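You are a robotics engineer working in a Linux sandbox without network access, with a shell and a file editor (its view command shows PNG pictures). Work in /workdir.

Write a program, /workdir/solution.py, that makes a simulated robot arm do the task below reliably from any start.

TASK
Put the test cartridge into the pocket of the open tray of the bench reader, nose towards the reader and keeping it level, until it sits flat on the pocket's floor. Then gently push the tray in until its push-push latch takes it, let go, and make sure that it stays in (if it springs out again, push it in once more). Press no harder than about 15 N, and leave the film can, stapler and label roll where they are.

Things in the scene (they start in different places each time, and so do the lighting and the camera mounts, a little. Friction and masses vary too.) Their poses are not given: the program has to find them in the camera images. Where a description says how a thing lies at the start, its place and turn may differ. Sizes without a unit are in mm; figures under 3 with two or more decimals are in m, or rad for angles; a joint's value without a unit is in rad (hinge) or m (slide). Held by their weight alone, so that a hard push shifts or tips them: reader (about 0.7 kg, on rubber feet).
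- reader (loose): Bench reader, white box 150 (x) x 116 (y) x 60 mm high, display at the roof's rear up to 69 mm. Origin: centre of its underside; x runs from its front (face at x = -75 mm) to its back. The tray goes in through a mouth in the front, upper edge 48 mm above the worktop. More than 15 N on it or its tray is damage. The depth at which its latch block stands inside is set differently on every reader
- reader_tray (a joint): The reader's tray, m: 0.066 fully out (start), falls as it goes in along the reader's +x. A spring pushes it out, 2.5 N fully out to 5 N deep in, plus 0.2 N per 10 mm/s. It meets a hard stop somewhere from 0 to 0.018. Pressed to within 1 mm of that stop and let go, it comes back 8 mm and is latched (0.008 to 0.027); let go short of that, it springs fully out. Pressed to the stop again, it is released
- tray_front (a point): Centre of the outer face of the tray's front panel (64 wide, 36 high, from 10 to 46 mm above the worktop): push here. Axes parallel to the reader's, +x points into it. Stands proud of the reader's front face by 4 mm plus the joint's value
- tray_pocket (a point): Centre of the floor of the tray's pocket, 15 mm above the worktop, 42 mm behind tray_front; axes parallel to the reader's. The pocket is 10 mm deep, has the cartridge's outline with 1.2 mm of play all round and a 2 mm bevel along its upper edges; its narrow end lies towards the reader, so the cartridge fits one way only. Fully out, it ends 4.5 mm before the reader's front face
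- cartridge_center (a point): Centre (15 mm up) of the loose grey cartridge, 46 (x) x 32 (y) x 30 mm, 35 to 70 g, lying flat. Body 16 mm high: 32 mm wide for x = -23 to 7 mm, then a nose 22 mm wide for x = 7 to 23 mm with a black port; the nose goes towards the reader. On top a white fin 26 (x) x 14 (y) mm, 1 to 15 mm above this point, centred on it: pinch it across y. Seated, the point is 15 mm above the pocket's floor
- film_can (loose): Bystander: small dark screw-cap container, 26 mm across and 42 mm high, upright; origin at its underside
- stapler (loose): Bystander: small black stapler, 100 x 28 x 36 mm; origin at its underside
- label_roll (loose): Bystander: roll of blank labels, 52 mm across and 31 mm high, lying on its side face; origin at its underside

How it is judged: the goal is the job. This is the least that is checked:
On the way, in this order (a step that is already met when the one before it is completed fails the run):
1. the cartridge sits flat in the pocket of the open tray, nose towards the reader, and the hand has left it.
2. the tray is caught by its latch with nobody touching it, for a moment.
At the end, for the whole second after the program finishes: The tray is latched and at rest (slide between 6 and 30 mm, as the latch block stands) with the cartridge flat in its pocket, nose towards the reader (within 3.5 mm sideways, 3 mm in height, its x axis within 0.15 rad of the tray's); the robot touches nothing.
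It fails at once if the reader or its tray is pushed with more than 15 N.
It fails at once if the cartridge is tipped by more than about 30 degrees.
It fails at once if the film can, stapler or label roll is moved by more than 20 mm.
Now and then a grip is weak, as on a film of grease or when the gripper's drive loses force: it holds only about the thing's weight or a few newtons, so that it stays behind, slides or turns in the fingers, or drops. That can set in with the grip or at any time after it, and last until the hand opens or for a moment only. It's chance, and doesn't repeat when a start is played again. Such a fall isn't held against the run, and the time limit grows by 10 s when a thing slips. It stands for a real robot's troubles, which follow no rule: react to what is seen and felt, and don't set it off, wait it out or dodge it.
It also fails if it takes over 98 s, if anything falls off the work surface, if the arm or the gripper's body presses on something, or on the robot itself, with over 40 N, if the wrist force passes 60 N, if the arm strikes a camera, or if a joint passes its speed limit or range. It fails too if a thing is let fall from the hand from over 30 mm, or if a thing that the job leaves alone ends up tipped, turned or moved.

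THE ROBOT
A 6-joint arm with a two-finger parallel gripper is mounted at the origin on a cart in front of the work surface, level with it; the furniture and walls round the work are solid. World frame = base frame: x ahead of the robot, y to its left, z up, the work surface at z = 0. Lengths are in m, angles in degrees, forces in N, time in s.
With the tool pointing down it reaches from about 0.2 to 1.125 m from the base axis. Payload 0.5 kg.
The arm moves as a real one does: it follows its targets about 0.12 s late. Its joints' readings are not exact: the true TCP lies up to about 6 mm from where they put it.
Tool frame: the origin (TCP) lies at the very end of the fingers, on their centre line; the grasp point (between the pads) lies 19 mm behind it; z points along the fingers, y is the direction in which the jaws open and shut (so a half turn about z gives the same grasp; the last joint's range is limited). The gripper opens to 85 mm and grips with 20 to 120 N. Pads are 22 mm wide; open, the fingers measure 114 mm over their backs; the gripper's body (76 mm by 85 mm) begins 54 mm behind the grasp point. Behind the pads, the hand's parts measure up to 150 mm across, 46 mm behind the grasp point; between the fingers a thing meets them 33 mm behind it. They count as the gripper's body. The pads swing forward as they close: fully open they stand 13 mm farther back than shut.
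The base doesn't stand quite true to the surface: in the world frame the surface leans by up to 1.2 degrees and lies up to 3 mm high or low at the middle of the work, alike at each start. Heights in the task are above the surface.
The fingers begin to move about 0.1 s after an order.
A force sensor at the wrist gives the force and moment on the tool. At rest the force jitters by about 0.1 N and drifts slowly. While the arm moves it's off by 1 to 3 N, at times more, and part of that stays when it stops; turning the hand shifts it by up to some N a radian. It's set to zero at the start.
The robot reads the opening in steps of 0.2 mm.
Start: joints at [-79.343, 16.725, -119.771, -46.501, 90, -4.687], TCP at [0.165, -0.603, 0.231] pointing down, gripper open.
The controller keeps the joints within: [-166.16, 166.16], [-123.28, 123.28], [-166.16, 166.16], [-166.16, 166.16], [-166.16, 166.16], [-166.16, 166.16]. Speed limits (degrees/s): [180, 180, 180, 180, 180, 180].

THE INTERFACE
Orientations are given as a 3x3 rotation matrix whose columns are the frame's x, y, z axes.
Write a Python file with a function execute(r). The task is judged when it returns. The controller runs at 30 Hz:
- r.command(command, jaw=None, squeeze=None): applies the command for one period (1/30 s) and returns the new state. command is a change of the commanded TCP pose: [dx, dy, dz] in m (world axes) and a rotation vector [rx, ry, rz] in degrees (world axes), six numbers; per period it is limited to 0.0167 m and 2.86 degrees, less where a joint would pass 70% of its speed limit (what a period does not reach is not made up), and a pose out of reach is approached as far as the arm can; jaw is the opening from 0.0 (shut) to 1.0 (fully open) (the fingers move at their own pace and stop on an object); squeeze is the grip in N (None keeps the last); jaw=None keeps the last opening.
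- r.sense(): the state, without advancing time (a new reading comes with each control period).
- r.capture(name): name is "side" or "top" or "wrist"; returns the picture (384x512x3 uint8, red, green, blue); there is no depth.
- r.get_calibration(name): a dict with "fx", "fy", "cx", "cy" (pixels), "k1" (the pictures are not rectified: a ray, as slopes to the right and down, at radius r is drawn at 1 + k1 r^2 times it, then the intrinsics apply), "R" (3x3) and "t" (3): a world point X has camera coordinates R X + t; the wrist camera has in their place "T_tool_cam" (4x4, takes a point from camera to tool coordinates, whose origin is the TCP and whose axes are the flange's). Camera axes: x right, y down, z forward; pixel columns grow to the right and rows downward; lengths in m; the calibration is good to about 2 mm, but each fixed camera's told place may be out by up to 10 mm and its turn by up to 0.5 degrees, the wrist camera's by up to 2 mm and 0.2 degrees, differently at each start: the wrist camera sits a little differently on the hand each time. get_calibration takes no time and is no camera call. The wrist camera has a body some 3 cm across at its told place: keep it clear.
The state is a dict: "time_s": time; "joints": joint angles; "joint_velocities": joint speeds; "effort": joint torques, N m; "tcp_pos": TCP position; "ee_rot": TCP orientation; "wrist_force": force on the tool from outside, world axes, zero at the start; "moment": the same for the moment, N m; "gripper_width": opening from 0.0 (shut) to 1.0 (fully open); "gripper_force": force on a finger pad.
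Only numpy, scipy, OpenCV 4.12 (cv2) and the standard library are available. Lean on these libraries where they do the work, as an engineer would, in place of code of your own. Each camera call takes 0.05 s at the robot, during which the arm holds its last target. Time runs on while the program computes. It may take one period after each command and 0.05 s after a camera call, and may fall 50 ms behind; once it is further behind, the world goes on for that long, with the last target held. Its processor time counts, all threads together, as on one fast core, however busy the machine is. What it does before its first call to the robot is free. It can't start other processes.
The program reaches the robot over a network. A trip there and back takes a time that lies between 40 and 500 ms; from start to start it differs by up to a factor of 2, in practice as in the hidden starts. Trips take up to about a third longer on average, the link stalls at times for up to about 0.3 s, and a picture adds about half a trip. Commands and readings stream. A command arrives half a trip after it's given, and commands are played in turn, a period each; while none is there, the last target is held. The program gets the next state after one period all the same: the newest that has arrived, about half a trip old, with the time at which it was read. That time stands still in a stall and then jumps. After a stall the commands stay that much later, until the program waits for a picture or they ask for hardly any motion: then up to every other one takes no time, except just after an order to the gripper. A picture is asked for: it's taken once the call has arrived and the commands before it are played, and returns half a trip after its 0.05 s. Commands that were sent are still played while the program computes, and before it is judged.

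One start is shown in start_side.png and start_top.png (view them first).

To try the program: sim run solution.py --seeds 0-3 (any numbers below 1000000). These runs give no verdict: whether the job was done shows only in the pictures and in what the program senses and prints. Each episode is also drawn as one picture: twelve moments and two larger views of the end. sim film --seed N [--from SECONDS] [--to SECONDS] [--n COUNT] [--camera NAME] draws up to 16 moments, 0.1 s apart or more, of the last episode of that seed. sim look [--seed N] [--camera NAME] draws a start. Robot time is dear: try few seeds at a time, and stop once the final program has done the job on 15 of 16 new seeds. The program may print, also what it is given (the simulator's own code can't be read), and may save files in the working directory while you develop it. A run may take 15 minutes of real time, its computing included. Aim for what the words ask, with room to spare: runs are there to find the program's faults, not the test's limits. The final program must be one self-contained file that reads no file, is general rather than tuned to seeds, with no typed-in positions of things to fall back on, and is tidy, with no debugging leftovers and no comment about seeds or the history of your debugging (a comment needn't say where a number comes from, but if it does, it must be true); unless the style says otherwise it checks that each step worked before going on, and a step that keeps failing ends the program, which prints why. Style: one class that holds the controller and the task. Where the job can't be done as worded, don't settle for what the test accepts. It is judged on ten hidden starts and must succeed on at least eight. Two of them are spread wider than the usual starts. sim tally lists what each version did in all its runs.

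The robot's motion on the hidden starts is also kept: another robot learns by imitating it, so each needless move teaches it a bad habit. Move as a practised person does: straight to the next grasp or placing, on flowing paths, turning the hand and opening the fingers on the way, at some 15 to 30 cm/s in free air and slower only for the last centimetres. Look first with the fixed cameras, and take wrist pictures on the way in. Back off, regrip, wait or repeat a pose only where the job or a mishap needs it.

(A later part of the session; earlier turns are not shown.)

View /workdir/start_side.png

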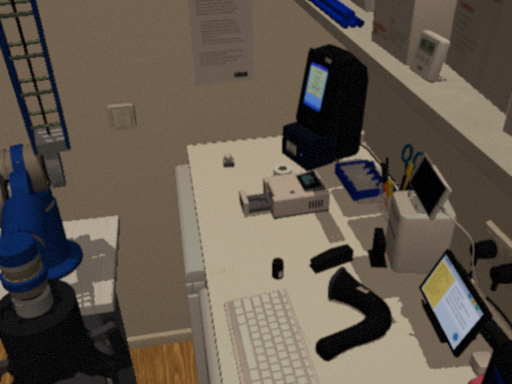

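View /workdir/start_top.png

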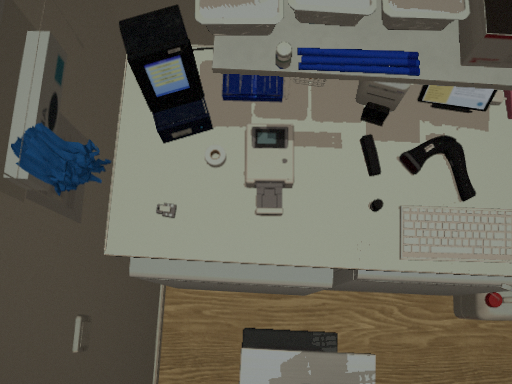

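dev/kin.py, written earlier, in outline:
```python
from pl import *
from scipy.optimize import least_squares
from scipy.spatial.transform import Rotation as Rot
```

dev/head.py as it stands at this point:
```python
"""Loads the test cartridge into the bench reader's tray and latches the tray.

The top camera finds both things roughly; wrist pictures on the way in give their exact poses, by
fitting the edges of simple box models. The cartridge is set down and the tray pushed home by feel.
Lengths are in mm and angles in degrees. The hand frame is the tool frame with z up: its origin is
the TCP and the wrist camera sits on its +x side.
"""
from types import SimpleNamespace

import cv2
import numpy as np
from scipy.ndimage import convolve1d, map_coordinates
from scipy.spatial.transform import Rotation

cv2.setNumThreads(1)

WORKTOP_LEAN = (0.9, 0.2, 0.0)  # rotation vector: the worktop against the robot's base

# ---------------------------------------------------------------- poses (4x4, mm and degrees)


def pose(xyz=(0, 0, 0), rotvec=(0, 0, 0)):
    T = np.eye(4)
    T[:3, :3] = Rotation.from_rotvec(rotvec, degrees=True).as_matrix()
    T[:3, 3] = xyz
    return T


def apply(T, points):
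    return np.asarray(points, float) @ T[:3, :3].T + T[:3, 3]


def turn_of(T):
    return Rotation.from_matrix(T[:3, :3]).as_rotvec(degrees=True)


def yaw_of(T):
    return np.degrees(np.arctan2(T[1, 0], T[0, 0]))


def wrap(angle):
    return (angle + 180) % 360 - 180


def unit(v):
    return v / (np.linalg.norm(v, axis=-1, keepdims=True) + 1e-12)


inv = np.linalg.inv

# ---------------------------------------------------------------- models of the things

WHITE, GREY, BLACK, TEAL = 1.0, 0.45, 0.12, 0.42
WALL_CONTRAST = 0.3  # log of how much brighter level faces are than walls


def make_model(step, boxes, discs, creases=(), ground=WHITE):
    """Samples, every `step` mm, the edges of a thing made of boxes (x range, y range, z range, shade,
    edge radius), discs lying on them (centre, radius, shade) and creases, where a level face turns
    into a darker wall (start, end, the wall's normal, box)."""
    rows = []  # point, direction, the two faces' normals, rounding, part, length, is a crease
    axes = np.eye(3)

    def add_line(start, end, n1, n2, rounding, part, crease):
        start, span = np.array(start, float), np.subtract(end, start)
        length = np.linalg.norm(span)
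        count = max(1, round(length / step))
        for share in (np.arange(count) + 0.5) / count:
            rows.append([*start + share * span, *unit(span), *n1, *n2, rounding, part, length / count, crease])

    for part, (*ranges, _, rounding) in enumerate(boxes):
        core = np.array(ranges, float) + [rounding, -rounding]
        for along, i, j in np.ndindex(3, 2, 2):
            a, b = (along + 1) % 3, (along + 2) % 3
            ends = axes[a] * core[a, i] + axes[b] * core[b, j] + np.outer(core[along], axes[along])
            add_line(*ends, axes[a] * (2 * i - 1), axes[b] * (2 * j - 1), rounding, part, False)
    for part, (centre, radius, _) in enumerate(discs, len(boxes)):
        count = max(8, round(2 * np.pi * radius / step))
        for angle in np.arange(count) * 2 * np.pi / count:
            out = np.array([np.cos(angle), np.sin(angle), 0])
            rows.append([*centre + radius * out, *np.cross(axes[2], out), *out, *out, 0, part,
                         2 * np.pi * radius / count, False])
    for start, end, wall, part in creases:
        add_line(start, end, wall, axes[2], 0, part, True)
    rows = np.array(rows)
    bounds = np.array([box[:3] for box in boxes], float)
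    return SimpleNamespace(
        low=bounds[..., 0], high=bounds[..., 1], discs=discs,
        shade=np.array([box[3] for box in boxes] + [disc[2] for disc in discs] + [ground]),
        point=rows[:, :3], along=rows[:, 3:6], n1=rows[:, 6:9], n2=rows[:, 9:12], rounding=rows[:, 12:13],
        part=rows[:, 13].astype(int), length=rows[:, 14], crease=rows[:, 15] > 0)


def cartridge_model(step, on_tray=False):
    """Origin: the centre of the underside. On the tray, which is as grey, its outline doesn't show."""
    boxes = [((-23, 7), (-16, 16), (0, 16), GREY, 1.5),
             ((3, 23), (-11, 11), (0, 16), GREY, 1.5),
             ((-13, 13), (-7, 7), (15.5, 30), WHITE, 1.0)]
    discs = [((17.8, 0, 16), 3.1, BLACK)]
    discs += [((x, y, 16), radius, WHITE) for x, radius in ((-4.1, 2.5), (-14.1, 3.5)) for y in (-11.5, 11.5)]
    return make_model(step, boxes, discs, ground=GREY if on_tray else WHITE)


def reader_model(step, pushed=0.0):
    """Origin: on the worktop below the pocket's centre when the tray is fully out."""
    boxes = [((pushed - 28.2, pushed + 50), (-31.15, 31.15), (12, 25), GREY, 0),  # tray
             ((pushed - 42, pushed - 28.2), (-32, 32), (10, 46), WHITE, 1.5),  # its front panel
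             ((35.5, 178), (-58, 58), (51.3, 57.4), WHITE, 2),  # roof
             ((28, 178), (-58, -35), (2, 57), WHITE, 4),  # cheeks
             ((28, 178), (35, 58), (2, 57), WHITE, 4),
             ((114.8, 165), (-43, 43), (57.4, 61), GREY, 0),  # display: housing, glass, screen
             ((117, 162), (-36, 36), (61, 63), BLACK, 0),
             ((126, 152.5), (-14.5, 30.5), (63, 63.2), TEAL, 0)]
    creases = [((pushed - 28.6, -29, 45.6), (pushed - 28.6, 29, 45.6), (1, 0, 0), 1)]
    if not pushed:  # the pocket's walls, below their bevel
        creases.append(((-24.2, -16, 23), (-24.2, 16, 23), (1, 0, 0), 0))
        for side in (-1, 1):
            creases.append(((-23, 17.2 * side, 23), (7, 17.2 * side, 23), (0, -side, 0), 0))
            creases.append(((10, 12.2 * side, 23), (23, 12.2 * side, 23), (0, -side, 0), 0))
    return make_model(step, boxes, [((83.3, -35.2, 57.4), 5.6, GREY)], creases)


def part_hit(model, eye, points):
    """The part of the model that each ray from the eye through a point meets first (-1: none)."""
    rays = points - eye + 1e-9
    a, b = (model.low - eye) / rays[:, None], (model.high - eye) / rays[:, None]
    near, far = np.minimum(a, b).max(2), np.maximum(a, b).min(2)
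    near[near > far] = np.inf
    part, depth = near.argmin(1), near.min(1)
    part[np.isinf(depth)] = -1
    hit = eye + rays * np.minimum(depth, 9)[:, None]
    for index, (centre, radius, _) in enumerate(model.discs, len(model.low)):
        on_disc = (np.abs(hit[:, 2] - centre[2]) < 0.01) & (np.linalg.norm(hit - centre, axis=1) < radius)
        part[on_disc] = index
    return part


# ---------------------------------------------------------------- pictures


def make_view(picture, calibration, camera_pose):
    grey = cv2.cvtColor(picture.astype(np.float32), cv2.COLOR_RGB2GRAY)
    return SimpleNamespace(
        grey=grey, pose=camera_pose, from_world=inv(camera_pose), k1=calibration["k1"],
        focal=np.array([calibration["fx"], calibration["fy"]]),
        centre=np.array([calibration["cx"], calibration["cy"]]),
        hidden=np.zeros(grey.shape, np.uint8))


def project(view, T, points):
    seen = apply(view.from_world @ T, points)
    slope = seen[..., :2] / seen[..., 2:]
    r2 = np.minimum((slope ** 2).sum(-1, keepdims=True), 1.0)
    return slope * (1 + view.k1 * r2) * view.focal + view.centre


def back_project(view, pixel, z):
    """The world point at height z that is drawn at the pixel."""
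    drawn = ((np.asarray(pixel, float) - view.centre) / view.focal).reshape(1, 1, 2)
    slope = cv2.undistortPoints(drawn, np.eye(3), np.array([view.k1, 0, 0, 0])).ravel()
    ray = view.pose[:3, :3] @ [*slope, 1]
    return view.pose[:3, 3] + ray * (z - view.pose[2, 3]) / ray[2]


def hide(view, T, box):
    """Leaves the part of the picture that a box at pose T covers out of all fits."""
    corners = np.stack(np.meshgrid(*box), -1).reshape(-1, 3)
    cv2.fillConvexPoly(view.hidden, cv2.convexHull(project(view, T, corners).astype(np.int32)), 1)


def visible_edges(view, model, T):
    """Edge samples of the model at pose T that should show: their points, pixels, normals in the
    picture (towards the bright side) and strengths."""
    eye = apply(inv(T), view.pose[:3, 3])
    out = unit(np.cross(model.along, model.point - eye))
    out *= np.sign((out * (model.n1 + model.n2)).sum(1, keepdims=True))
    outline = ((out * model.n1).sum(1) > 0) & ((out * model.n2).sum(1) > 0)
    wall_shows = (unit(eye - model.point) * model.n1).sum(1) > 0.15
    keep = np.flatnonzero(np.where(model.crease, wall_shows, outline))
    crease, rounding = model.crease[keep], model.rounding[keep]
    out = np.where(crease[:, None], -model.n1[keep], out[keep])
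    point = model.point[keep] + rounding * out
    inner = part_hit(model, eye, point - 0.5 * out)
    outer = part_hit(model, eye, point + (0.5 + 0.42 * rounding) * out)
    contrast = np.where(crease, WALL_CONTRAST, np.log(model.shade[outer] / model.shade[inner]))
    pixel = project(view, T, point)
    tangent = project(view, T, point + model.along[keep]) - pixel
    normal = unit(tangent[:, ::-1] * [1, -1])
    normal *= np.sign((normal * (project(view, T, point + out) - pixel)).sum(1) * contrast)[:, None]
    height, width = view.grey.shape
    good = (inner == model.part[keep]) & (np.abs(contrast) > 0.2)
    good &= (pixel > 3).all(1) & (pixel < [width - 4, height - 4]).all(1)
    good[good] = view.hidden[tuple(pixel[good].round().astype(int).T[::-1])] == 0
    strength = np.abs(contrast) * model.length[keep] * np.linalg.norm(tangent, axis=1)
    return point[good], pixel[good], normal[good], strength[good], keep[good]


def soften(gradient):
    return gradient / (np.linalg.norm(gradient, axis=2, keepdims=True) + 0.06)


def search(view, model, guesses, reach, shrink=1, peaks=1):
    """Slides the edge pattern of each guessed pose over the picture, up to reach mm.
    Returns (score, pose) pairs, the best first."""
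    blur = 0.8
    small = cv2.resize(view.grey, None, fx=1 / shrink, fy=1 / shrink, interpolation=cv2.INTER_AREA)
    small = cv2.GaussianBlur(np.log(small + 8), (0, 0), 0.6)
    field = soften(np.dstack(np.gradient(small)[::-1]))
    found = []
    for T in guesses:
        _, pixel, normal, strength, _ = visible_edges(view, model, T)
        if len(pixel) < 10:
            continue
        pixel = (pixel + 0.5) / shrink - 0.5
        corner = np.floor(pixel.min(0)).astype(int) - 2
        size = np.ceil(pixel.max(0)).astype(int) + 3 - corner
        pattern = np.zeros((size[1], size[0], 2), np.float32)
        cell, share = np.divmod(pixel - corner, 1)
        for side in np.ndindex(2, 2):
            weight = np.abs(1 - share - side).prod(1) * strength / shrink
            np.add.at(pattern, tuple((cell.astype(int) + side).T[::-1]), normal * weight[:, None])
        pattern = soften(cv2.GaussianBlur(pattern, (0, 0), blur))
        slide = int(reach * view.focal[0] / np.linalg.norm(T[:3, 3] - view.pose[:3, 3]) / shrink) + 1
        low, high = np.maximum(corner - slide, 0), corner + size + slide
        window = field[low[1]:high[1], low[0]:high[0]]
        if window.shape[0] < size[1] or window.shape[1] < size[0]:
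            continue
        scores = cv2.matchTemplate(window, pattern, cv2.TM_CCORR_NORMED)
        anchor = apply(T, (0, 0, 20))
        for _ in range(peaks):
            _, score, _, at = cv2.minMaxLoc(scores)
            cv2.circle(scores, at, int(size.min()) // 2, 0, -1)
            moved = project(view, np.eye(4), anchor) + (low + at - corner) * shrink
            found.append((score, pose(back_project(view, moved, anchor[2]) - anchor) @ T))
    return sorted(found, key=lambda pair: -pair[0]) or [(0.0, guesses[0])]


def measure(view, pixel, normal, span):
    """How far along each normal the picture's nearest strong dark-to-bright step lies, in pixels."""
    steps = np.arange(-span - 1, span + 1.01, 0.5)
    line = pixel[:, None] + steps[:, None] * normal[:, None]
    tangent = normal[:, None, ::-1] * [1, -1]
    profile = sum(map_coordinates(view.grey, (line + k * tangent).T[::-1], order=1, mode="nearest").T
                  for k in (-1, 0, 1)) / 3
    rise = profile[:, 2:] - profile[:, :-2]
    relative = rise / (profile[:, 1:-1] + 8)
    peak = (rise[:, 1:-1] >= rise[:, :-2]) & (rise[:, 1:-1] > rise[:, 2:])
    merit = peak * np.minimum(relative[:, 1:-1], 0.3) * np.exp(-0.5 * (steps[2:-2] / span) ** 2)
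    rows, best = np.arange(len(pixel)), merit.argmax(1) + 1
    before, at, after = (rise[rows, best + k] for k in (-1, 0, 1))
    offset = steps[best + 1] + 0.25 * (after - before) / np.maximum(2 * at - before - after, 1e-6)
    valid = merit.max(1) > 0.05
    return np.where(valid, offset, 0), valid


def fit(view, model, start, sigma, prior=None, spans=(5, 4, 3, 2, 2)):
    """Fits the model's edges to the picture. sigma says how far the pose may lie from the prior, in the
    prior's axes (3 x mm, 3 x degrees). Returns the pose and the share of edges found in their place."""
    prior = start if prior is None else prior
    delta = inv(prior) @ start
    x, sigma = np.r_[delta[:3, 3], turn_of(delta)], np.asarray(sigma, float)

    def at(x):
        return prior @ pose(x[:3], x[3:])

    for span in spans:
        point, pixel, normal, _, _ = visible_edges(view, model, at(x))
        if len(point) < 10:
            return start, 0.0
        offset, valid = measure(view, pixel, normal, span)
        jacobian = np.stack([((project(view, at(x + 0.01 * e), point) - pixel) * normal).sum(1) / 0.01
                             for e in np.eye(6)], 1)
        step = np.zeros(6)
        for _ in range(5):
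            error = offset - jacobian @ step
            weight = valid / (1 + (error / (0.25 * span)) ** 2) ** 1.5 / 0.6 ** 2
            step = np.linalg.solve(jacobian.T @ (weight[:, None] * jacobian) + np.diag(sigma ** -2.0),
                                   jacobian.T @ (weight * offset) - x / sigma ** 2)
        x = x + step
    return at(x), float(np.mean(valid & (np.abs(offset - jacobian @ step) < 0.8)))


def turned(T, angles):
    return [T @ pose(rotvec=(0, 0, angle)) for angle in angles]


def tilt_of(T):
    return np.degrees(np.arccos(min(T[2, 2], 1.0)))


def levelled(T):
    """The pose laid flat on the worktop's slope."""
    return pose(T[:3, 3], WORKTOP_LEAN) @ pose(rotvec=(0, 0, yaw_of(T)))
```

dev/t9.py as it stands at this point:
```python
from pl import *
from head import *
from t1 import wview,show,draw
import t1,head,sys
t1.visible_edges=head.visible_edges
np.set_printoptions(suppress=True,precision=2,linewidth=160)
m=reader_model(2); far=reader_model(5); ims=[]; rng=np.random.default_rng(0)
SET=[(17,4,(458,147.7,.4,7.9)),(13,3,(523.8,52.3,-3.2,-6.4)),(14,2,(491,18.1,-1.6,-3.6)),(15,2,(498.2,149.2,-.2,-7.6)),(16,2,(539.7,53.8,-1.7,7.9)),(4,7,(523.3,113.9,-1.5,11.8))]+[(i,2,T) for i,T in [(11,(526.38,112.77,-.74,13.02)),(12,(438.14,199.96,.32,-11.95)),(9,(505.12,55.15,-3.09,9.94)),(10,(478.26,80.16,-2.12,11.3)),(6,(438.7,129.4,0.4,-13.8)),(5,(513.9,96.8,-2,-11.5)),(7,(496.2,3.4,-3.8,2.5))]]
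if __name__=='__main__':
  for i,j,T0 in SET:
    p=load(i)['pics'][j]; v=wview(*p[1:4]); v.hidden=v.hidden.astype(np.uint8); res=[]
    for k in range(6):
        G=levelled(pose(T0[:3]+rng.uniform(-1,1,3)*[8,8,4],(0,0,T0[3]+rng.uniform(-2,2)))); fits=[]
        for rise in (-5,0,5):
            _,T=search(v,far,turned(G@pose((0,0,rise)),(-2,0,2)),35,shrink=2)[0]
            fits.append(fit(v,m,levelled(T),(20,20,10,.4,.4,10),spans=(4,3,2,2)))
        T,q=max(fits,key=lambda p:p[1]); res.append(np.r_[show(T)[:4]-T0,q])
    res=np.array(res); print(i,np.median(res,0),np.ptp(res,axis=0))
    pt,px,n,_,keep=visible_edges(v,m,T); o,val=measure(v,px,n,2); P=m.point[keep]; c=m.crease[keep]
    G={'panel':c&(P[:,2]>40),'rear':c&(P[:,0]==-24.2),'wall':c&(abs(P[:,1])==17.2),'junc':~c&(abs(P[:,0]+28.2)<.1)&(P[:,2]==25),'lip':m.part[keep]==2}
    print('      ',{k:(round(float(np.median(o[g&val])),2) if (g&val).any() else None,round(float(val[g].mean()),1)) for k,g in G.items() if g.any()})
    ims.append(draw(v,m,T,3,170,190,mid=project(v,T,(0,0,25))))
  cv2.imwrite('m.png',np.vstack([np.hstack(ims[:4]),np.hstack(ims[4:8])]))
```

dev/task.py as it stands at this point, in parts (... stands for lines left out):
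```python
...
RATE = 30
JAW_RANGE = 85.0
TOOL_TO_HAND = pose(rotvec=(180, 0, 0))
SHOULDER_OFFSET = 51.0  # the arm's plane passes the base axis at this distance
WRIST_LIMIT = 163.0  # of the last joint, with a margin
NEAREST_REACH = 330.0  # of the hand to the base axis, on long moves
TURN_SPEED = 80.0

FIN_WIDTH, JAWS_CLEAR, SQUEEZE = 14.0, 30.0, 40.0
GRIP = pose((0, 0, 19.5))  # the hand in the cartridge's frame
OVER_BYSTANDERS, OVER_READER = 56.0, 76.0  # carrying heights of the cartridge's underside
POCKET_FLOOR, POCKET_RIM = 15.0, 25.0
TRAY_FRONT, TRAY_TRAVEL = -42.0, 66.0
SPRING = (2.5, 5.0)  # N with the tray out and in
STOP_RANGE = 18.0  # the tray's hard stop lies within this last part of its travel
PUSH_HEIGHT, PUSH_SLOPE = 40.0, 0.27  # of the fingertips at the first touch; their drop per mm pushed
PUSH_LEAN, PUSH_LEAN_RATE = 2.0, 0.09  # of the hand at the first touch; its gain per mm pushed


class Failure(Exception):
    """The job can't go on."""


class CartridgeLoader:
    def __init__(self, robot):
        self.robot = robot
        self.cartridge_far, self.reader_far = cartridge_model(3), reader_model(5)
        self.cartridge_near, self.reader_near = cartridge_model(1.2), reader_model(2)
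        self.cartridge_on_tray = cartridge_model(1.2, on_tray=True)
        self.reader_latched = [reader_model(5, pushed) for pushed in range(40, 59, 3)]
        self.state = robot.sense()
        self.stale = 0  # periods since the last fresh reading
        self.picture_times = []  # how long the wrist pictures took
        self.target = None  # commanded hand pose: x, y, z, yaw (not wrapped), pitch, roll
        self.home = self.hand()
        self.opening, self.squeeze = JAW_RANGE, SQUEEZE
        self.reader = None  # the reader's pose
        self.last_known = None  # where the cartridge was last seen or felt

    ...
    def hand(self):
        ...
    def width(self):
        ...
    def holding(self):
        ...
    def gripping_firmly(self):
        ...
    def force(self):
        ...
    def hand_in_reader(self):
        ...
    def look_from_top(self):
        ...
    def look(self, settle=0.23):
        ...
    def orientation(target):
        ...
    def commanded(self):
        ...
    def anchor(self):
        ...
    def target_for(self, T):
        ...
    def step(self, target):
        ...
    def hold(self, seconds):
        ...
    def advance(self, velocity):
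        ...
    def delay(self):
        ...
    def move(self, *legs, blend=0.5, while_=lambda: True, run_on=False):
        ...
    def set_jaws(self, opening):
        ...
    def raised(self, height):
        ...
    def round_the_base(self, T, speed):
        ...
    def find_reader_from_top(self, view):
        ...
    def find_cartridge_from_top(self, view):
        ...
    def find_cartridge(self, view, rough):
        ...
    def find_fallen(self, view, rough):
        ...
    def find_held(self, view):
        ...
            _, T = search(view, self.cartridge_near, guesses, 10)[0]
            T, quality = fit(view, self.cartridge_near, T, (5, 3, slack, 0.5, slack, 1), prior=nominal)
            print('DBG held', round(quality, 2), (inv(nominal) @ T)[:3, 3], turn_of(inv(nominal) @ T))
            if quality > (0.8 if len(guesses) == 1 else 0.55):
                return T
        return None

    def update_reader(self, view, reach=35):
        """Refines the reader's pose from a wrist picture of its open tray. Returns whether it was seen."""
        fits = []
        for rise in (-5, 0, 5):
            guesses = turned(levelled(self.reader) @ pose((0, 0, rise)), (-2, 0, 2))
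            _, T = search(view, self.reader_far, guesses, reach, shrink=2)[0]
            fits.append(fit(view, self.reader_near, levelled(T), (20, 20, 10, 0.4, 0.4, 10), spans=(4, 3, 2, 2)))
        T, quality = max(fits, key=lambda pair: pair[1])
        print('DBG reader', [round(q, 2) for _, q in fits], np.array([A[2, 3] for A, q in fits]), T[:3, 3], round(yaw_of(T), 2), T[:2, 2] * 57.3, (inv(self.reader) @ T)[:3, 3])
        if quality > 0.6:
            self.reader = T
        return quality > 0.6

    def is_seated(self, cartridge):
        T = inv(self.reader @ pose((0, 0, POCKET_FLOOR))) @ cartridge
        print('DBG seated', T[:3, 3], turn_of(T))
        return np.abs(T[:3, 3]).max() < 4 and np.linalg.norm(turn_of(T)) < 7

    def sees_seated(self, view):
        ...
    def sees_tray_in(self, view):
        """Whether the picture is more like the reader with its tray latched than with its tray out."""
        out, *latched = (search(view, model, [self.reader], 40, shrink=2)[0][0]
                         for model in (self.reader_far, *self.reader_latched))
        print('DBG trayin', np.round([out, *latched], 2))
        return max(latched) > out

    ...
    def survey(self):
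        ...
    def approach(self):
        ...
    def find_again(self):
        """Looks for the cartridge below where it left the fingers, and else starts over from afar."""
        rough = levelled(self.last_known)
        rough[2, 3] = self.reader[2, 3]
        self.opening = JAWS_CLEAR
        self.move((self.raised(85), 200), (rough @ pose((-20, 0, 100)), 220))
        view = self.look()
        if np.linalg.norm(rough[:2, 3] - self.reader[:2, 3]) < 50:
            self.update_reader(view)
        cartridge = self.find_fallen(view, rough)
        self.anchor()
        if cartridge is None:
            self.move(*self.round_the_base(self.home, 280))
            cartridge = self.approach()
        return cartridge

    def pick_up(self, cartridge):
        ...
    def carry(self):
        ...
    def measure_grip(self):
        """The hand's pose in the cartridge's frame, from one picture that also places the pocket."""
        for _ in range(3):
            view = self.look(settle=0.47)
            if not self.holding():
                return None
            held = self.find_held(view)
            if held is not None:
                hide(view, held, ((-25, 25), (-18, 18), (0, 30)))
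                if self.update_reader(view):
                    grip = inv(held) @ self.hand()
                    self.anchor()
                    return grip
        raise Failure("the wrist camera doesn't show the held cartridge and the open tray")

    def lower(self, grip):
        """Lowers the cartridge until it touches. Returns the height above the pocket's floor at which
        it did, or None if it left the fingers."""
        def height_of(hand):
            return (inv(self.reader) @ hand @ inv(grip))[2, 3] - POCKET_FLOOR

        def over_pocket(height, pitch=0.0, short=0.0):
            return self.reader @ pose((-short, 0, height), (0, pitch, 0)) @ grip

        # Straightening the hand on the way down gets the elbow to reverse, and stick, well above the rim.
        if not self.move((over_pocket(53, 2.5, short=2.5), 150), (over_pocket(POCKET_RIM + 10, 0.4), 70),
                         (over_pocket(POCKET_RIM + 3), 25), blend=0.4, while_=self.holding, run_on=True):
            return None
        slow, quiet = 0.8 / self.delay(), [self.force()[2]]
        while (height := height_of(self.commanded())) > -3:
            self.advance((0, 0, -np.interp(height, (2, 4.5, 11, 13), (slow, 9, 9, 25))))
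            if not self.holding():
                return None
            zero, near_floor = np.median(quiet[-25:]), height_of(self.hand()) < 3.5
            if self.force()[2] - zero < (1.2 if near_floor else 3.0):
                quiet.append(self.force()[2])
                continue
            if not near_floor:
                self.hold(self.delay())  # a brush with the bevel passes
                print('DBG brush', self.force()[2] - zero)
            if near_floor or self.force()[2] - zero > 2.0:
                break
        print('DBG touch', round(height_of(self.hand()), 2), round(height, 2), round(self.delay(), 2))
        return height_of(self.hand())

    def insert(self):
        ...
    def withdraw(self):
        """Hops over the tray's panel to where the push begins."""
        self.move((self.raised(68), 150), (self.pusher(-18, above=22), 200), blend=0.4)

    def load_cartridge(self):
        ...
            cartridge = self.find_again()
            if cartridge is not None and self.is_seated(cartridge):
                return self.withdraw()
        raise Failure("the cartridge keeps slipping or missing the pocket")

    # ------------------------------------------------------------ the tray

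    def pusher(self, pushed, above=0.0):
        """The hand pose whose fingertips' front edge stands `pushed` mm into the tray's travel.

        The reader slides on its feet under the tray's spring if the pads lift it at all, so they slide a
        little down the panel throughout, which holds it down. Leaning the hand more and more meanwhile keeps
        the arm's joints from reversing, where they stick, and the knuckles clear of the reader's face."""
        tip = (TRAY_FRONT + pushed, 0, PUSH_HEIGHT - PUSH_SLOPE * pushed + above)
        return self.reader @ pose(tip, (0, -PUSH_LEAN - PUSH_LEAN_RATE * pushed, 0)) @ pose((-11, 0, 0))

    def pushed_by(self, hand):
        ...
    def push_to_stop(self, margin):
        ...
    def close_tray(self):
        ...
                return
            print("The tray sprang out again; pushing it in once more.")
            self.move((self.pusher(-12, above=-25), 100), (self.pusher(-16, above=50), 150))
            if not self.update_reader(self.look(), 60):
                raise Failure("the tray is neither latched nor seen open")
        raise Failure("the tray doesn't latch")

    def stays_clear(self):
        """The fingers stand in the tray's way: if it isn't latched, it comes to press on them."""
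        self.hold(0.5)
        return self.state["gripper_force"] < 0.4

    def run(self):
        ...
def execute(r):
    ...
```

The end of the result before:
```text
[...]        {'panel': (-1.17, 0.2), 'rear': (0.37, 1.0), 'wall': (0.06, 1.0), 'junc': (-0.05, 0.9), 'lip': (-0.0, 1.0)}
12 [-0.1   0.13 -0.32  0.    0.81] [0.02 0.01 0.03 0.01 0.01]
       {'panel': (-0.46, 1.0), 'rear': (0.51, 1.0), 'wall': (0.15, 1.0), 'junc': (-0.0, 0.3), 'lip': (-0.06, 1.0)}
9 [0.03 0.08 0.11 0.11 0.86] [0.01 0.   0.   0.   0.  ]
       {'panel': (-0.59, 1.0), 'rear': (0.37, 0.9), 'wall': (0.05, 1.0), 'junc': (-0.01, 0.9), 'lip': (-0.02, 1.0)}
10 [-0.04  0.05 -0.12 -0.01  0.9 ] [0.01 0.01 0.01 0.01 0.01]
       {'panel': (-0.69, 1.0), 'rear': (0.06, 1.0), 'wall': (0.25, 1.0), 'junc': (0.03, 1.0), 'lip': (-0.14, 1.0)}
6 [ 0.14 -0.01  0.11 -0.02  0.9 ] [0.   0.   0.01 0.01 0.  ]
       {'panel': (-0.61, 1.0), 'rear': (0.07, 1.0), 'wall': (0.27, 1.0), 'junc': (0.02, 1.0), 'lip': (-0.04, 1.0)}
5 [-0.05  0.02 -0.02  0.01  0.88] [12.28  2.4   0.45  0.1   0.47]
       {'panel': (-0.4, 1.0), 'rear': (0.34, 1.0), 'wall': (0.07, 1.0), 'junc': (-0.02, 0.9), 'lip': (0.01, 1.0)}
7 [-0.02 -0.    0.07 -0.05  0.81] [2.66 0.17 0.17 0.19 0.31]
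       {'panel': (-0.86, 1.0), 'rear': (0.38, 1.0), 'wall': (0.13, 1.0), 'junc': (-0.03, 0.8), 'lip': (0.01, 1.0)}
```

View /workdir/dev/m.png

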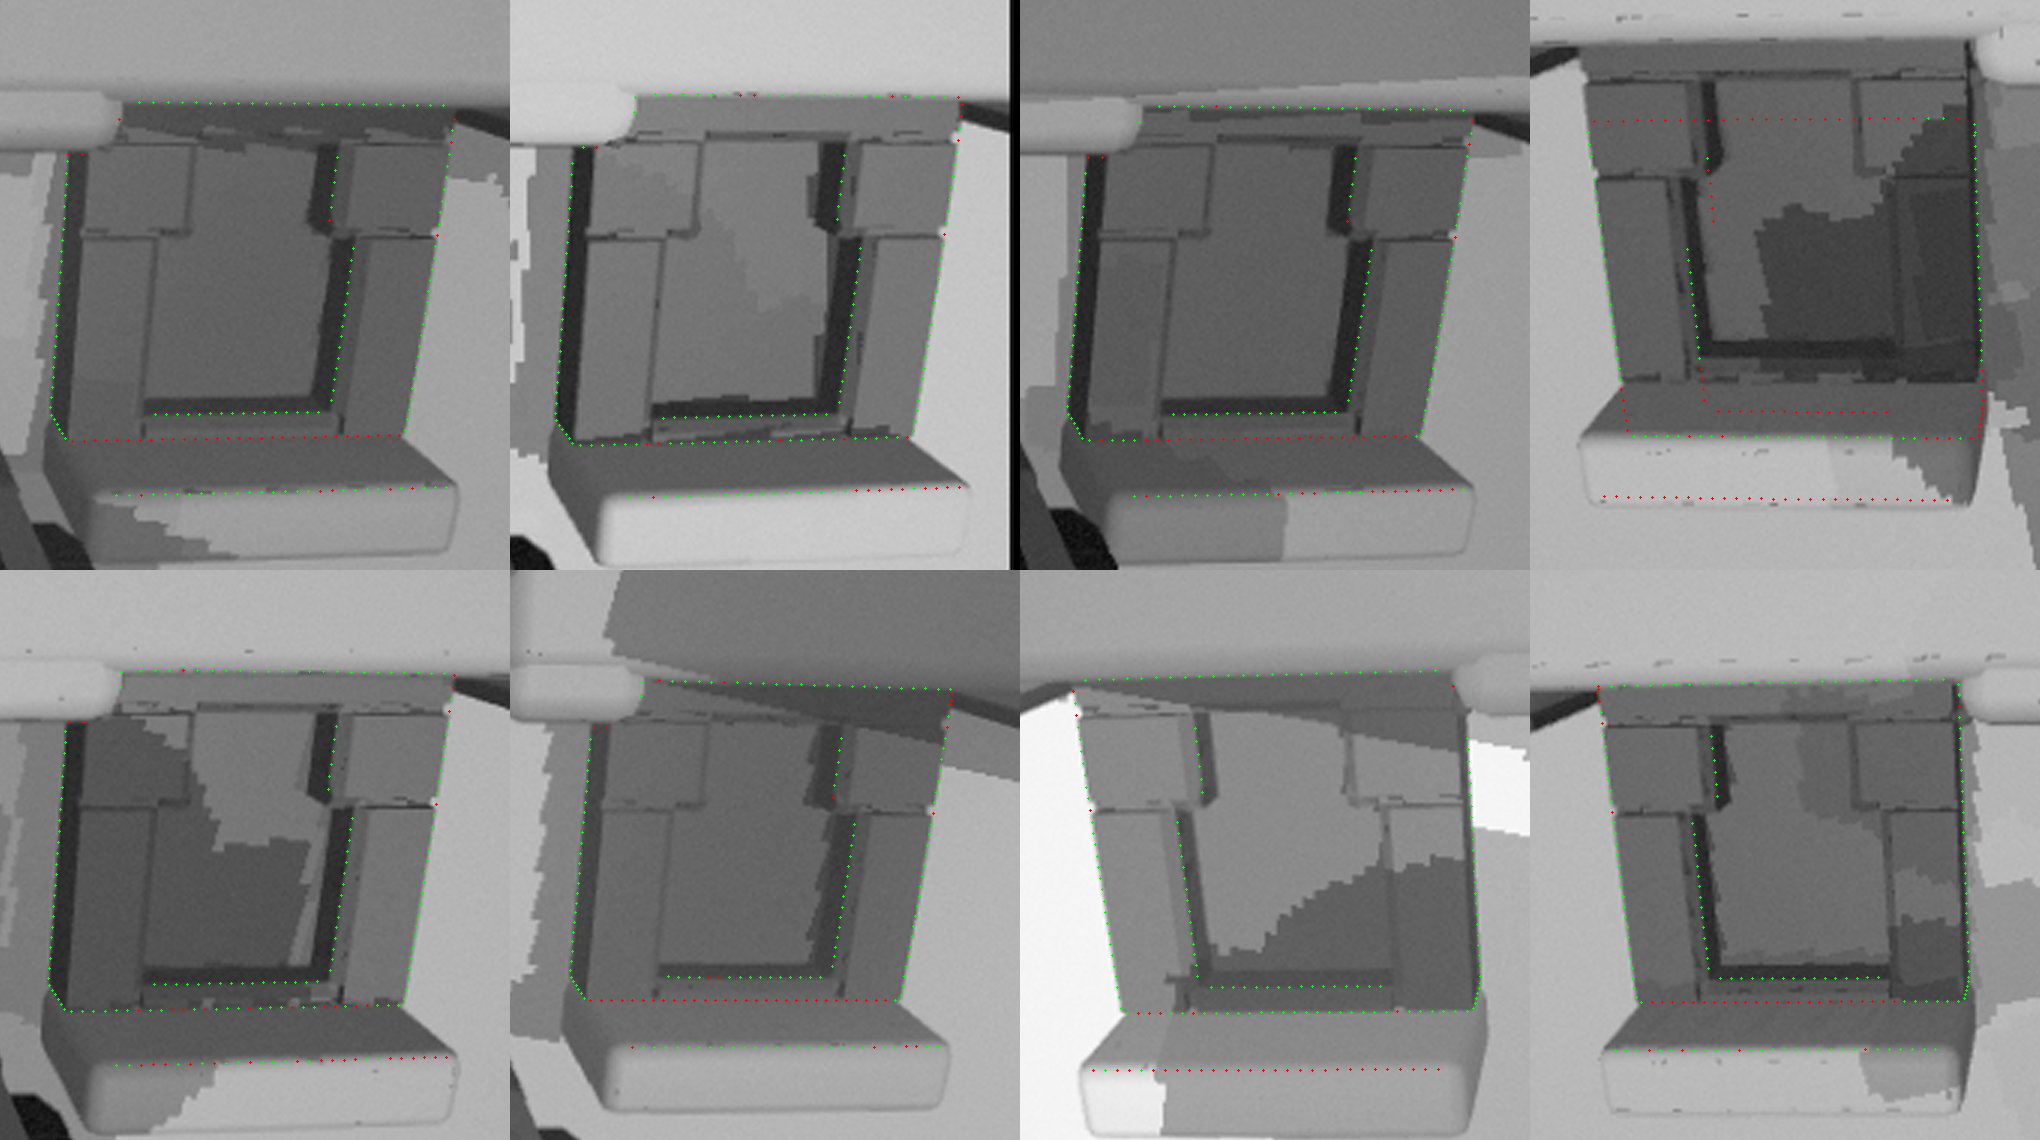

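```bash
cd /workdir/dev; python3 - <<'E'
h=open('head.py').read()
def rep(a,b):
    global h
    assert h.count(a)==1,a
    h=h.replace(a,b)
rep("((pushed - 28.6, -29, 45.6), (pushed - 28.6, 29, 45.6)","((pushed - 28.3, -29, 45.5), (pushed - 28.3, 29, 45.5)")
rep("shrink=1, peaks=1):","shrink=1, peaks=1, apart=20):")
rep('''    Returns (score, pose) pairs, the best first."""''','''    Returns (score, pose) pairs, the best first; a guess's `peaks` best places lie `apart` mm apart."""''')
rep('''        slide = int(reach * view.focal[0] / np.linalg.norm(T[:3, 3] - view.pose[:3, 3]) / shrink) + 1
''','''        per_mm = view.focal[0] / np.linalg.norm(T[:3, 3] - view.pose[:3, 3]) / shrink
        slide = int(reach * per_mm) + 1
''')
rep("int(size.min()) // 2, 0, -1)","round(apart * per_mm), 0, -1)")
rep("    blur = 0.8\n","")
rep("(0, 0), blur)","(0, 0), 0.8)")
open('head.py','w').write(h)
t=open('t9.py').read()
i=t.index("        for rise in"); j=t.index("        T,q=max")
t=t[:i]+'''        gs=[T for rise in (-4,4) for T in turned(G@pose((0,0,rise)),(-2,0,2))]
        for _,T in search(v,m,gs,35,shrink=2,peaks=3,apart=4)[:10]:
            fits.append(fit(v,m,levelled(T),(20,20,10,.4,.4,10),spans=(4,3,2,2)))
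            if fits[-1][1]>.72: break
        if len(fits)>1: print('     tries',np.round([f[1] for f in fits],2))
'''+t[j:]
t=t.replace("range(6)","range(12)").replace("    print('      ',{k","    if 0: print('      ',{k")
open('t9.py','w').write(t)
E
python3 t9.py; cat > k2.py <<'E'
from kin import *
P=np.load('P.npy')
def ik(r,z,lean): return least_squares(lambda x:np.array(fk(np.r_[0,x,90],P))-[r,z,90+lean],[30,-150,-90]).x
for a0,a1,s in ((11,11,.27),(15,11,.27),(15,7,.27),(13,11,.27)):
  for c in (.75,1):
    for r0 in (370,410,460,510,560):
        Q=[]
        for p in (0,1,30,31,62,63):
            a=a0+(a1-a0)*p/66; A=np.radians(a); sl=6+s*p
            Q.append(ik(r0+c*(p-11*np.cos(A)-sl*np.sin(A)),46+11*np.sin(A)-sl*np.cos(A),a*c))
        print(a0,a1,c,r0,Q[0].round(),*[(Q[i+1]-Q[i]).round(3) for i in (0,2,4)])
E
python3 k2.py
```

```text
17 [-5.   -0.6   0.19 -0.05  0.76] [0.01 0.01 0.02 0.   0.  ]
13 [-0.02  0.1   0.08  0.02  0.91] [0.01 0.01 0.02 0.   0.  ]
14 [-0.21 -0.03 -0.12 -0.06  0.77] [0.02 0.03 0.04 0.01 0.01]
     tries [0.43 0.44 0.36 0.37 0.32 0.43 0.43 0.43 0.33 0.36]
15 [-0.12  0.07  0.02  0.08  0.88] [10.16  1.34  0.19  0.27  0.44]
16 [-0.02 -0.1  -0.14  0.04  0.88] [0.01 0.01 0.01 0.   0.01]
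4 [-0.03  0.01  0.14 -0.13  0.76] [0.01 0.01 0.03 0.01 0.01]
     tries [0.4  0.4  0.4  0.47 0.47 0.4  0.47 0.4  0.29 0.28]
11 [-0.04 -0.01  0.02 -0.01  0.82] [4.9  1.08 0.12 0.01 0.35]
     tries [0.46 0.45 0.46 0.44 0.28 0.5  0.34 0.44 0.34 0.34]
     tries [0.5  0.47 0.3  0.48 0.41 0.44 0.44 0.45 0.45 0.5 ]
     tries [0.45 0.44 0.46 0.45 0.46 0.4  0.45 0.44 0.34 0.34]
     tries [0.45 0.44 0.4  0.44 0.29 0.45 0.28 0.4  0.4  0.44]
     tries [0.46 0.45 0.46 0.44 0.46 0.5  0.34 0.46 0.46 0.34]
     tries [0.44 0.45 0.45 0.44 0.34 0.43 0.44 0.34 0.34 0.28]
12 [-1.71  0.45 -0.09  0.07  0.66] [9.   1.77 0.79 0.73 0.36]
9 [-0.02 -0.03 -0.06  0.07  0.89] [0.01 0.04 0.05 0.01 0.01]
     tries [0.44 0.44 0.44 0.47 0.46 0.46 0.44 0.44 0.4  0.4 ]
10 [-0.02  0.04 -0.05  0.01  0.95] [4.74 0.94 0.22 0.22 0.48]
6 [ 0.17 -0.04  0.3  -0.01  0.93] [0.01 0.02 0.01 0.03 0.01]
     tries [0.51 0.51 0.23 0.43 0.51 0.43 0.92]
     tries [0.26 0.51 0.51 0.55 0.28 0.26 0.43 0.51 0.43 0.51]
5 [ 0.    0.02  0.17 -0.03  0.92] [ 4.24  6.42 13.69  0.34  0.38]
     tries [0.37 0.37 0.41 0.37 0.37 0.37 0.41 0.43 0.42 0.34]
     tries [0.37 0.37 0.37 0.37 0.43 0.37 0.37 0.43 0.43 0.19]
     tries [0.37 0.37 0.37 0.37 0.37 0.37 0.42 0.41 0.41 0.35]
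     tries [0.37 0.37 0.37 0.37 0.37 0.37 0.53 0.42 0.42 0.41]
7 [ 0.02  0.02  0.21 -0.06  0.84] [9.91 0.48 0.4  0.68 0.42]
11 11 0.75 370 [  29. -154.  -84.] [0.054 0.085 0.031] [0.052 0.086 0.034] [0.051 0.087 0.036]
11 11 0.75 410 [  29. -149.  -79.] [0.059 0.085 0.026] [0.057 0.086 0.03 ] [0.055 0.087 0.032]
11 11 0.75 460 [  29. -143.  -74.] [0.061 0.086 0.025] [0.059 0.087 0.028] [0.057 0.088 0.031]
11 11 0.75 510 [  31. -137.  -69.] [0.062 0.087 0.025] [0.06  0.088 0.028] [0.059 0.09  0.031]
11 11 0.75 560 [  33. -130.  -65.] [0.062 0.089 0.026] [0.061 0.09  0.029] [0.06  0.092 0.032]
11 11 1 370 [  27. -153.  -79.] [0.059 0.114 0.055] [0.058 0.115 0.057] [0.058 0.116 0.058]
11 11 1 410 [  28. -148.  -75.] [0.065 0.114 0.049] [0.064 0.115 0.051] [0.063 0.117 0.054]
11 11 1 460 [  29. -142.  -69.] [0.069 0.115 0.045] [0.068 0.116 0.049] [0.067 0.118 0.052]
11 11 1 510 [  30. -135.  -65.] [0.072 0.116 0.045] [0.07  0.119 0.048] [0.07  0.121 0.051]
11 11 1 560 [  32. -129.  -60.] [0.073 0.119 0.046] [0.072 0.121 0.049] [0.072 0.124 0.052]
15 11 0.75 370 [  27. -152.  -78.] [ 0.08   0.058 -0.067] [ 0.076  0.062 -0.06 ] [ 0.072  0.066 -0.052]
15 11 0.75 410 [  28. -147.  -74.] [ 0.076  0.058 -0.063] [ 0.074  0.062 -0.057] [ 0.071  0.066 -0.051]
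15 11 0.75 460 [  29. -141.  -69.] [ 0.072  0.059 -0.058] [ 0.071  0.063 -0.053] [ 0.069  0.067 -0.048]
15 11 0.75 510 [  30. -135.  -64.] [ 0.069  0.06  -0.054] [ 0.068  0.064 -0.05 ] [ 0.067  0.068 -0.045]
15 11 0.75 560 [  32. -129.  -60.] [ 0.066  0.062 -0.049] [ 0.066  0.066 -0.046] [ 0.066  0.07  -0.042]
15 11 1 370 [  26. -151.  -72.] [ 0.085  0.077 -0.069] [ 0.082  0.082 -0.061] [ 0.079  0.087 -0.053]
15 11 1 410 [  27. -146.  -67.] [ 0.083  0.077 -0.066] [ 0.08   0.082 -0.059] [ 0.078  0.087 -0.052]
15 11 1 460 [  28. -140.  -63.] [ 0.079  0.079 -0.061] [ 0.078  0.084 -0.055] [ 0.077  0.089 -0.049]
15 11 1 510 [  30. -133.  -58.] [ 0.077  0.081 -0.057] [ 0.077  0.085 -0.052] [ 0.076  0.091 -0.046]
15 11 1 560 [  32. -127.  -54.] [ 0.075  0.083 -0.053] [ 0.075  0.088 -0.048] [ 0.076  0.093 -0.043]
15 7 0.75 370 [  27. -152.  -78.] [ 0.1    0.033 -0.158] [ 0.099  0.04  -0.15 ] [ 0.097  0.049 -0.139]
15 7 0.75 410 [  28. -147.  -74.] [ 0.091  0.034 -0.148] [ 0.092  0.041 -0.142] [ 0.091  0.049 -0.133]
15 7 0.75 460 [  29. -141.  -69.] [ 0.082  0.035 -0.138] [ 0.084  0.042 -0.133] [ 0.085  0.049 -0.126]
15 7 0.75 510 [  30. -135.  -64.] [ 0.075  0.036 -0.13 ] [ 0.078  0.043 -0.126] [ 0.079  0.05  -0.12 ]
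15 7 0.75 560 [  32. -129.  -60.] [ 0.07   0.037 -0.123] [ 0.073  0.044 -0.12 ] [ 0.075  0.051 -0.115]
15 7 1 370 [  26. -151.  -72.] [ 0.104  0.043 -0.182] [ 0.105  0.052 -0.174] [ 0.105  0.063 -0.163]
15 7 1 410 [  27. -146.  -67.] [ 0.095  0.044 -0.172] [ 0.098  0.053 -0.166] [ 0.099  0.063 -0.157]
15 7 1 460 [  28. -140.  -63.] [ 0.087  0.046 -0.163] [ 0.091  0.054 -0.158] [ 0.093  0.064 -0.15 ]
15 7 1 510 [  30. -133.  -58.] [ 0.081  0.047 -0.155] [ 0.085  0.056 -0.151] [ 0.089  0.066 -0.144]
15 7 1 560 [  32. -127.  -54.] [ 0.076  0.049 -0.148] [ 0.081  0.058 -0.144] [ 0.085  0.067 -0.139]
13 11 0.75 370 [  28. -153.  -81.] [ 0.069  0.072 -0.02 ] [ 0.065  0.074 -0.014] [ 0.062  0.076 -0.008]
13 11 0.75 410 [  28. -148.  -76.] [ 0.069  0.072 -0.02 ] [ 0.066  0.074 -0.014] [ 0.063  0.077 -0.009]
13 11 0.75 460 [  29. -142.  -71.] [ 0.067  0.072 -0.018] [ 0.065  0.075 -0.013] [ 0.063  0.077 -0.009]
13 11 0.75 510 [  31. -136.  -67.] [ 0.066  0.074 -0.015] [ 0.065  0.076 -0.011] [ 0.063  0.079 -0.007]
13 11 0.75 560 [  32. -129.  -62.] [ 0.065  0.076 -0.012] [ 0.064  0.078 -0.009] [ 0.063  0.081 -0.005]
13 11 1 370 [  27. -152.  -75.] [ 0.075  0.095 -0.01 ] [ 0.071  0.098 -0.003] [0.068 0.101 0.003]
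13 11 1 410 [  27. -147.  -71.] [ 0.076  0.096 -0.01 ] [ 0.073  0.099 -0.004] [0.071 0.102 0.001]
13 11 1 460 [  28. -141.  -66.] [ 0.076  0.097 -0.009] [ 0.074  0.1   -0.004] [0.072 0.104 0.001]
13 11 1 510 [  30. -134.  -61.] [ 0.076  0.099 -0.007] [ 0.074  0.102 -0.002] [0.073 0.106 0.002]
13 11 1 560 [  32. -128.  -57.] [ 0.075  0.101 -0.004] [0.074 0.105 0.   ] [0.074 0.109 0.005]
```

```bash
cd /workdir/dev; python3 - <<'E'
h=open('head.py').read()
h=h.replace("shrink=1, peaks=1, apart=20):","shrink=1, peaks=1):").replace('''the best first; a guess's `peaks` best places lie `apart` mm apart."""''','''the best first, up to `peaks` of them for a guess."""''').replace("round(apart * per_mm)","round(20 * per_mm)")
open('head.py','w').write(h)
t=open('t9.py').read()
i=t.index("        gs=[T"); j=t.index("        if len(fits)>1")
t=t[:i]+'''        _,T0_=search(v,far,turned(G,(-2,0,2)),35,shrink=2)[0]
        gs=[levelled(T0_)@pose((x,0,z)) for x in range(-15,16,5) for z in (-4,0,4)]
        for _,T in search(v,m,gs,2,shrink=2):
            fits.append(fit(v,m,levelled(T),(20,20,10,.4,.4,10),spans=(4,3,2,2)))
            if fits[-1][1]>.72: break
'''+t[j:]
open('t9.py','w').write(t)
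E
time python3 t9.py
```

```text
17 [-5.   -0.6   0.19 -0.05  0.76] [0.   0.01 0.01 0.   0.  ]
13 [-0.02  0.1   0.08  0.02  0.91] [0. 0. 0. 0. 0.]
14 [-0.21 -0.03 -0.13 -0.06  0.77] [0.   0.01 0.01 0.   0.01]
15 [-0.12  0.07  0.02  0.08  0.88] [0.02 0.01 0.02 0.01 0.01]
16 [-0.02 -0.09 -0.14  0.04  0.88] [0.01 0.01 0.01 0.   0.01]
4 [-0.04  0.01  0.13 -0.13  0.76] [0.01 0.01 0.02 0.01 0.01]
11 [-0.04 -0.01  0.02 -0.01  0.82] [0.01 0.   0.02 0.   0.01]
12 [-0.22  0.1  -0.09  0.07  0.81] [0.02 0.   0.03 0.01 0.  ]
9 [-0.01 -0.03 -0.06  0.08  0.89] [0.01 0.01 0.03 0.01 0.01]
10 [-0.02  0.04 -0.05  0.01  0.95] [0. 0. 0. 0. 0.]
6 [ 0.17 -0.04  0.3  -0.01  0.93] [0.01 0.02 0.   0.03 0.01]
5 [ 0.    0.02  0.17 -0.03  0.93] [0.02 0.01 0.04 0.02 0.01]
7 [ 0.02  0.02  0.22 -0.06  0.84] [0.   0.   0.01 0.01 0.  ]

real	0m34.897s
user	0m35.446s
sys	0m0.148s
```

```bash
cd /workdir/dev; python3 - <<'E'
h=open('head.py').read()
h=h.replace("def reader_model(step, pushed=0.0):","def reader_model(step, pushed=0.0, empty=True):").replace("    if not pushed:  # the pocket's","    if empty:  # the pocket's")
open('head.py','w').write(h)
s=open('task.py').read()
def rep(a,b):
    global s
    assert s.count(a)==1,a
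    s=s.replace(a,b)
def between(a,b,new):
    global s
    i=s.index(a); j=s.index(b,i); s=s[:i]+new+s[j:]
between("PUSH_HEIGHT, PUSH_SLOPE","\n\nclass Failure",'''PANEL_TOP = 46.0
PUSH_LEAN = 12.5  # of the hand towards the reader, at most
PUSH_DIP = 56.0  # wanted angle of the push below the horizontal
''')
rep('''        self.reader_latched = [reader_model(5, pushed) for pushed in range(40, 59, 3)]
''','''        self.reader_loaded = reader_model(2, empty=False)
        self.reader_latched = [reader_model(2, pushed, empty=False) for pushed in range(39, 60, 2)]
''')
between("    def update_reader","    def is_seated",'''    def update_reader(self, view, model, reach=35):
        """Refines the reader's pose from a wrist picture of its open tray. Returns whether it was seen."""
        _, rough = search(view, self.reader_far, turned(levelled(self.reader), (-2, 0, 2)), reach, shrink=2)[0]
        guesses = [levelled(rough) @ pose((x, 0, z)) for x in range(-15, 16, 5) for z in (-4, 0, 4)]
        best, best_quality = None, 0.62
        for _, T in search(view, model, guesses, 2, shrink=2)[:8]:
            T, quality = fit(view, model, levelled(T), (20, 20, 10, 0.4, 0.4, 10), spans=(4, 3, 2, 2))
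            print('DBG reader', round(quality, 2), T[:3, 3], round(yaw_of(T), 2), T[:2, 2] * 57.3, (inv(self.reader) @ T)[:3, 3])
            if quality > best_quality:
                best, best_quality = T, quality
            if best_quality > 0.72:
                break
        if best is not None:
            self.reader = best
        return best is not None

''')
rep("            self.update_reader(view)\n","            self.update_reader(view, self.reader_loaded)\n")
rep("if self.update_reader(view):","if self.update_reader(view, self.reader_near):")
rep("(self.reader_far, *self.reader_latched)","(self.reader_loaded, *self.reader_latched)")
rep("return max(latched) > out","return max(latched) > max(out, 0.33)")
rep('''        slow, quiet = 0.8 / self.delay(), [self.force()[2]]
''','''        speeds, quiet = (0.8 / self.delay(), 1.8 / self.delay(), 1.8 / self.delay(), 25), [self.force()[2]]
''')
rep("(2, 4.5, 11, 13), (slow, 9, 9, 25))","(1.5, 2.5, 11, 13), speeds)")
rep("(self.pusher(-18, above=22), 200)","(self.pusher(-12, above=24), 200)")
between("    def pusher(","    def stays_clear",'''    def pusher(self, pushed, lean=PUSH_LEAN, above=0.0):
        """The hand pose in which the side of the pads meets the panel's top edge, `pushed` mm into its travel.

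        The tray's spring is stronger than the grip of the reader's feet, so the push must also hold the reader
        down: the pads lean over the edge and slide slowly down across it all the way."""
        edge = pose((TRAY_FRONT + pushed, 0, PANEL_TOP + above), (0, lean, 0))
        return self.reader @ edge @ pose((-PAD_WIDTH / 2, 0, -7 - 0.25 * pushed))

    def pushed_and_lean(self, hand):
        T = inv(self.reader) @ hand
        tip, lean = apply(T, (PAD_WIDTH / 2, 0, 0)), turn_of(T)[1]
        return tip[0] + (PANEL_TOP - tip[2]) * np.tan(np.radians(lean)) - TRAY_FRONT, lean

    def push_to_stop(self, margin):
        """Pushes the tray in until the pads feel a step of `margin` N, or the wrist much more than the spring.
        The latch's pawl makes a smaller step just before the stop: from there on the push is slowest."""
        zero = self.force()
        self.move((self.pusher(-7, above=2), 90), (self.pusher(-2), 35), blend=0.4, run_on=True)
        first_stop, overrun = TRAY_TRAVEL - STOP_RANGE, 1.5
        pushed, lean = self.pushed_and_lean(self.commanded())
        record, friction_angles = [], []
        while pushed < TRAY_TRAVEL + 7:
            advance = np.interp(first_stop - pushed, (3, 13), (overrun / self.delay(), 35)) / RATE * (self.stale < 2)
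            pushed += advance
            if len(friction_angles) > 3:  # grippy pads need less lean, and would press too hard with all of it
                lean -= np.clip(lean - (PUSH_DIP - np.median(friction_angles)), 0, 0.13 * advance)
            self.step(self.target_for(self.pusher(pushed, lean)))

            felt, felt_lean = self.pushed_and_lean(self.hand())
            push, _, down = (self.force() - zero) * [-1, 1, 1]
            pads, deep = 2 * self.state["gripper_force"], felt > first_stop - 5
            if pads > 2 and felt > 5:
                friction_angles.append(np.degrees(np.arctan2(down, push)) - felt_lean)
            record.append((felt, pads))
            step = pads - np.median([force for at, force in record if felt - 1.8 < at < felt - 0.5] or [pads])
            if deep and step > 0.3:
                overrun = 0.6
            spring = np.interp(felt, (0, TRAY_TRAVEL), SPRING)
            if (deep and step > margin and pads > spring) or push > spring + margin + (1.5 if deep else 3):
                break
        print('DBG stop', round(felt, 1), round(pads, 2), round(push, 2), round(down, 2), overrun, round(lean, 1), round(np.median(friction_angles), 1), 'contact', np.array([a for a, f in record if f > 0.5][:1]))
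        return pushed, lean

    def close_tray(self):
        self.opening, self.squeeze = 1.0, 20.0
        for margin in (0.8, 1.2, 1.6):
            pushed, lean = self.push_to_stop(margin)
            # Backing off with the pads still sliding down; the hand straightens once they are clear.
            self.move((self.pusher(pushed - 12, lean + 1, above=-5), 50), (self.pusher(pushed - 30, 0, above=-10), 80),
                      blend=0.3)
            if self.sees_tray_in(self.look()) and self.stays_clear():
                return
            print("The tray didn't stay in; looking at it before pushing once more.")
            self.move((self.pusher(-14, 0, above=-22), 100), (self.pusher(-14, 0, above=20), 150),
                      (self.pusher(30, 0, above=65), 200))
            if not self.update_reader(self.look(), self.reader_loaded, 70):
                raise Failure("the tray is seen neither latched nor open")
            self.withdraw()
        raise Failure("the tray doesn't latch")

''')
rep("FIN_WIDTH, JAWS_CLEAR, SQUEEZE = 14.0, 30.0, 40.0","PAD_WIDTH, FIN_WIDTH = 22.0, 14.0\nJAWS_CLEAR, SQUEEZE = 30.0, 40.0")
open('task.py','w').write(s)
E
cat head.py task.py wrap.py > run.py; cd ..; sim run dev/run.py --seeds 8,6,1,9
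```

```text
seed 8: ran (35.88 s, 0.47 s of it while the program computed)
  peaks (forces smoothed over 0.04 s; joint_speed as a share of its limit): {'wrist_N': 12.79, 'joint_speed': 0.51}
  printed:
    DBG cart 0.84 [485.35 325.13   3.45] -22.5 [-1.02  0.91  3.45]
    DBG held 0.9 [-0.29  0.37  1.26] [ 0.03 -0.05 -0.09]
    DBG reader 0.88 [539.69  53.72  -1.82] 7.93 [ 0.56 -1.1 ] [ 0.32  0.54 -0.82]
    DBG touch 0.58 0.51 0.52
    DBG seatq 0.78
    DBG seated [ 0.16 -1.28  0.27] [-0.78  1.04 -0.1 ]
    DBG stop 60.1 8.05 6.52 9.04 0.6 12.5 42.7 contact [0.82]
    DBG trayin [0.31 0.3  0.38 0.52 0.57 0.48 0.51 0.56 0.45 0.48 0.91 0.89]
    The cartridge is seated and the tray is latched.
    log 21
seed 6: ran (33.12 s, 0.47 s of it while the program computed)
  peaks (forces smoothed over 0.04 s; joint_speed as a share of its limit): {'wrist_N': 13.34, 'joint_speed': 0.39}
  printed:
    DBG cart 0.82 [540.2  264.7    2.94] -45.7 [ 2.71 -1.    2.94]
    DBG held 0.91 [-0.56 -0.91  0.69] [ 0.09 -0.2  -0.01]
    DBG reader 0.79 [490.85  18.26  -1.54] -3.62 [ 0.33 -1.29] [-2.48  1.53 -0.78]
    DBG touch 0.1 -0.09 0.56
    DBG seatq 0.64
    DBG seated [ 0.31 -1.02  0.34] [-0.68  1.35 -0.03]
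    DBG stop 62.9 7.72 6.58 9.43 0.6 8.0 48.0 contact [0.39]
    DBG trayin [0.34 0.35 0.37 0.28 0.51 0.71 0.72 0.53 0.58 0.7  0.93 0.9 ]
    The cartridge is seated and the tray is latched.
    log 20
seed 1: ran (29.7 s, 0.5 s of it while the program computed)
  peaks (forces smoothed over 0.04 s; joint_speed as a share of its limit): {'wrist_N': 13.79, 'joint_speed': 0.47}
  printed:
    DBG cart 0.99 [ 550.14 -144.28   -5.62] 148.9 [-17.65  11.49  -5.62]
    DBG held 0.87 [1.72 1.12 0.57] [ 0.03 -0.13 -0.08]
    DBG reader 0.86 [526.28 111.99  -0.94] 12.92 [-0.14 -0.83] [-1.87  5.36  0.58]
    DBG touch 0.89 0.06 0.5
    DBG seatq 0.72
    DBG seated [ 0.3  -0.62  0.73] [-0.09  1.6  -0.03]
    DBG stop 59.1 7.51 6.57 9.81 0.6 7.8 48.4 contact [2.05]
    DBG trayin [0.26 0.48 0.59 0.61 0.55 0.62 0.73 0.64 0.54 0.53 0.86 0.92]
    The cartridge is seated and the tray is latched.
    log 19
seed 9: ran (23.99 s, 0.5 s of it while the program computed)
  peaks (forces smoothed over 0.04 s; joint_speed as a share of its limit): {'wrist_N': 13.59, 'joint_speed': 0.43}
  printed:
    DBG cart 0.78 [469.21 347.48   5.29] 24.4 [-12.77  -4.72   5.29]
    DBG held 0.91 [-1.02 -0.97  0.13] [-0.04 -0.02 -0.5 ]
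    DBG reader 0.75 [453.14 147.13   0.57] 7.82 [ 0.23 -1.26] [ 0.47  1.28 -1.62]
    DBG touch 0.68 -0.0 0.37
    DBG seatq 0.67
    DBG seated [0.25 0.09 0.31] [-0.9   1.49  0.37]
    DBG stop 48.3 7.22 5.94 9.09 0.6 8.8 47.9 contact [0.8]
    DBG trayin [0.25 0.39 0.42 0.42 0.43 0.5  0.52 0.43 0.58 0.67 0.59 0.97]
    The cartridge is seated and the tray is latched.
    log 18
seed 1 drawn, picture: /workdir/pics/film_33_1.png
seed 6 drawn, picture: /workdir/pics/film_33_6.png
seed 8 drawn, picture: /workdir/pics/film_33_8.png
seed 9 drawn, picture: /workdir/pics/film_33_9.png
4 run
```

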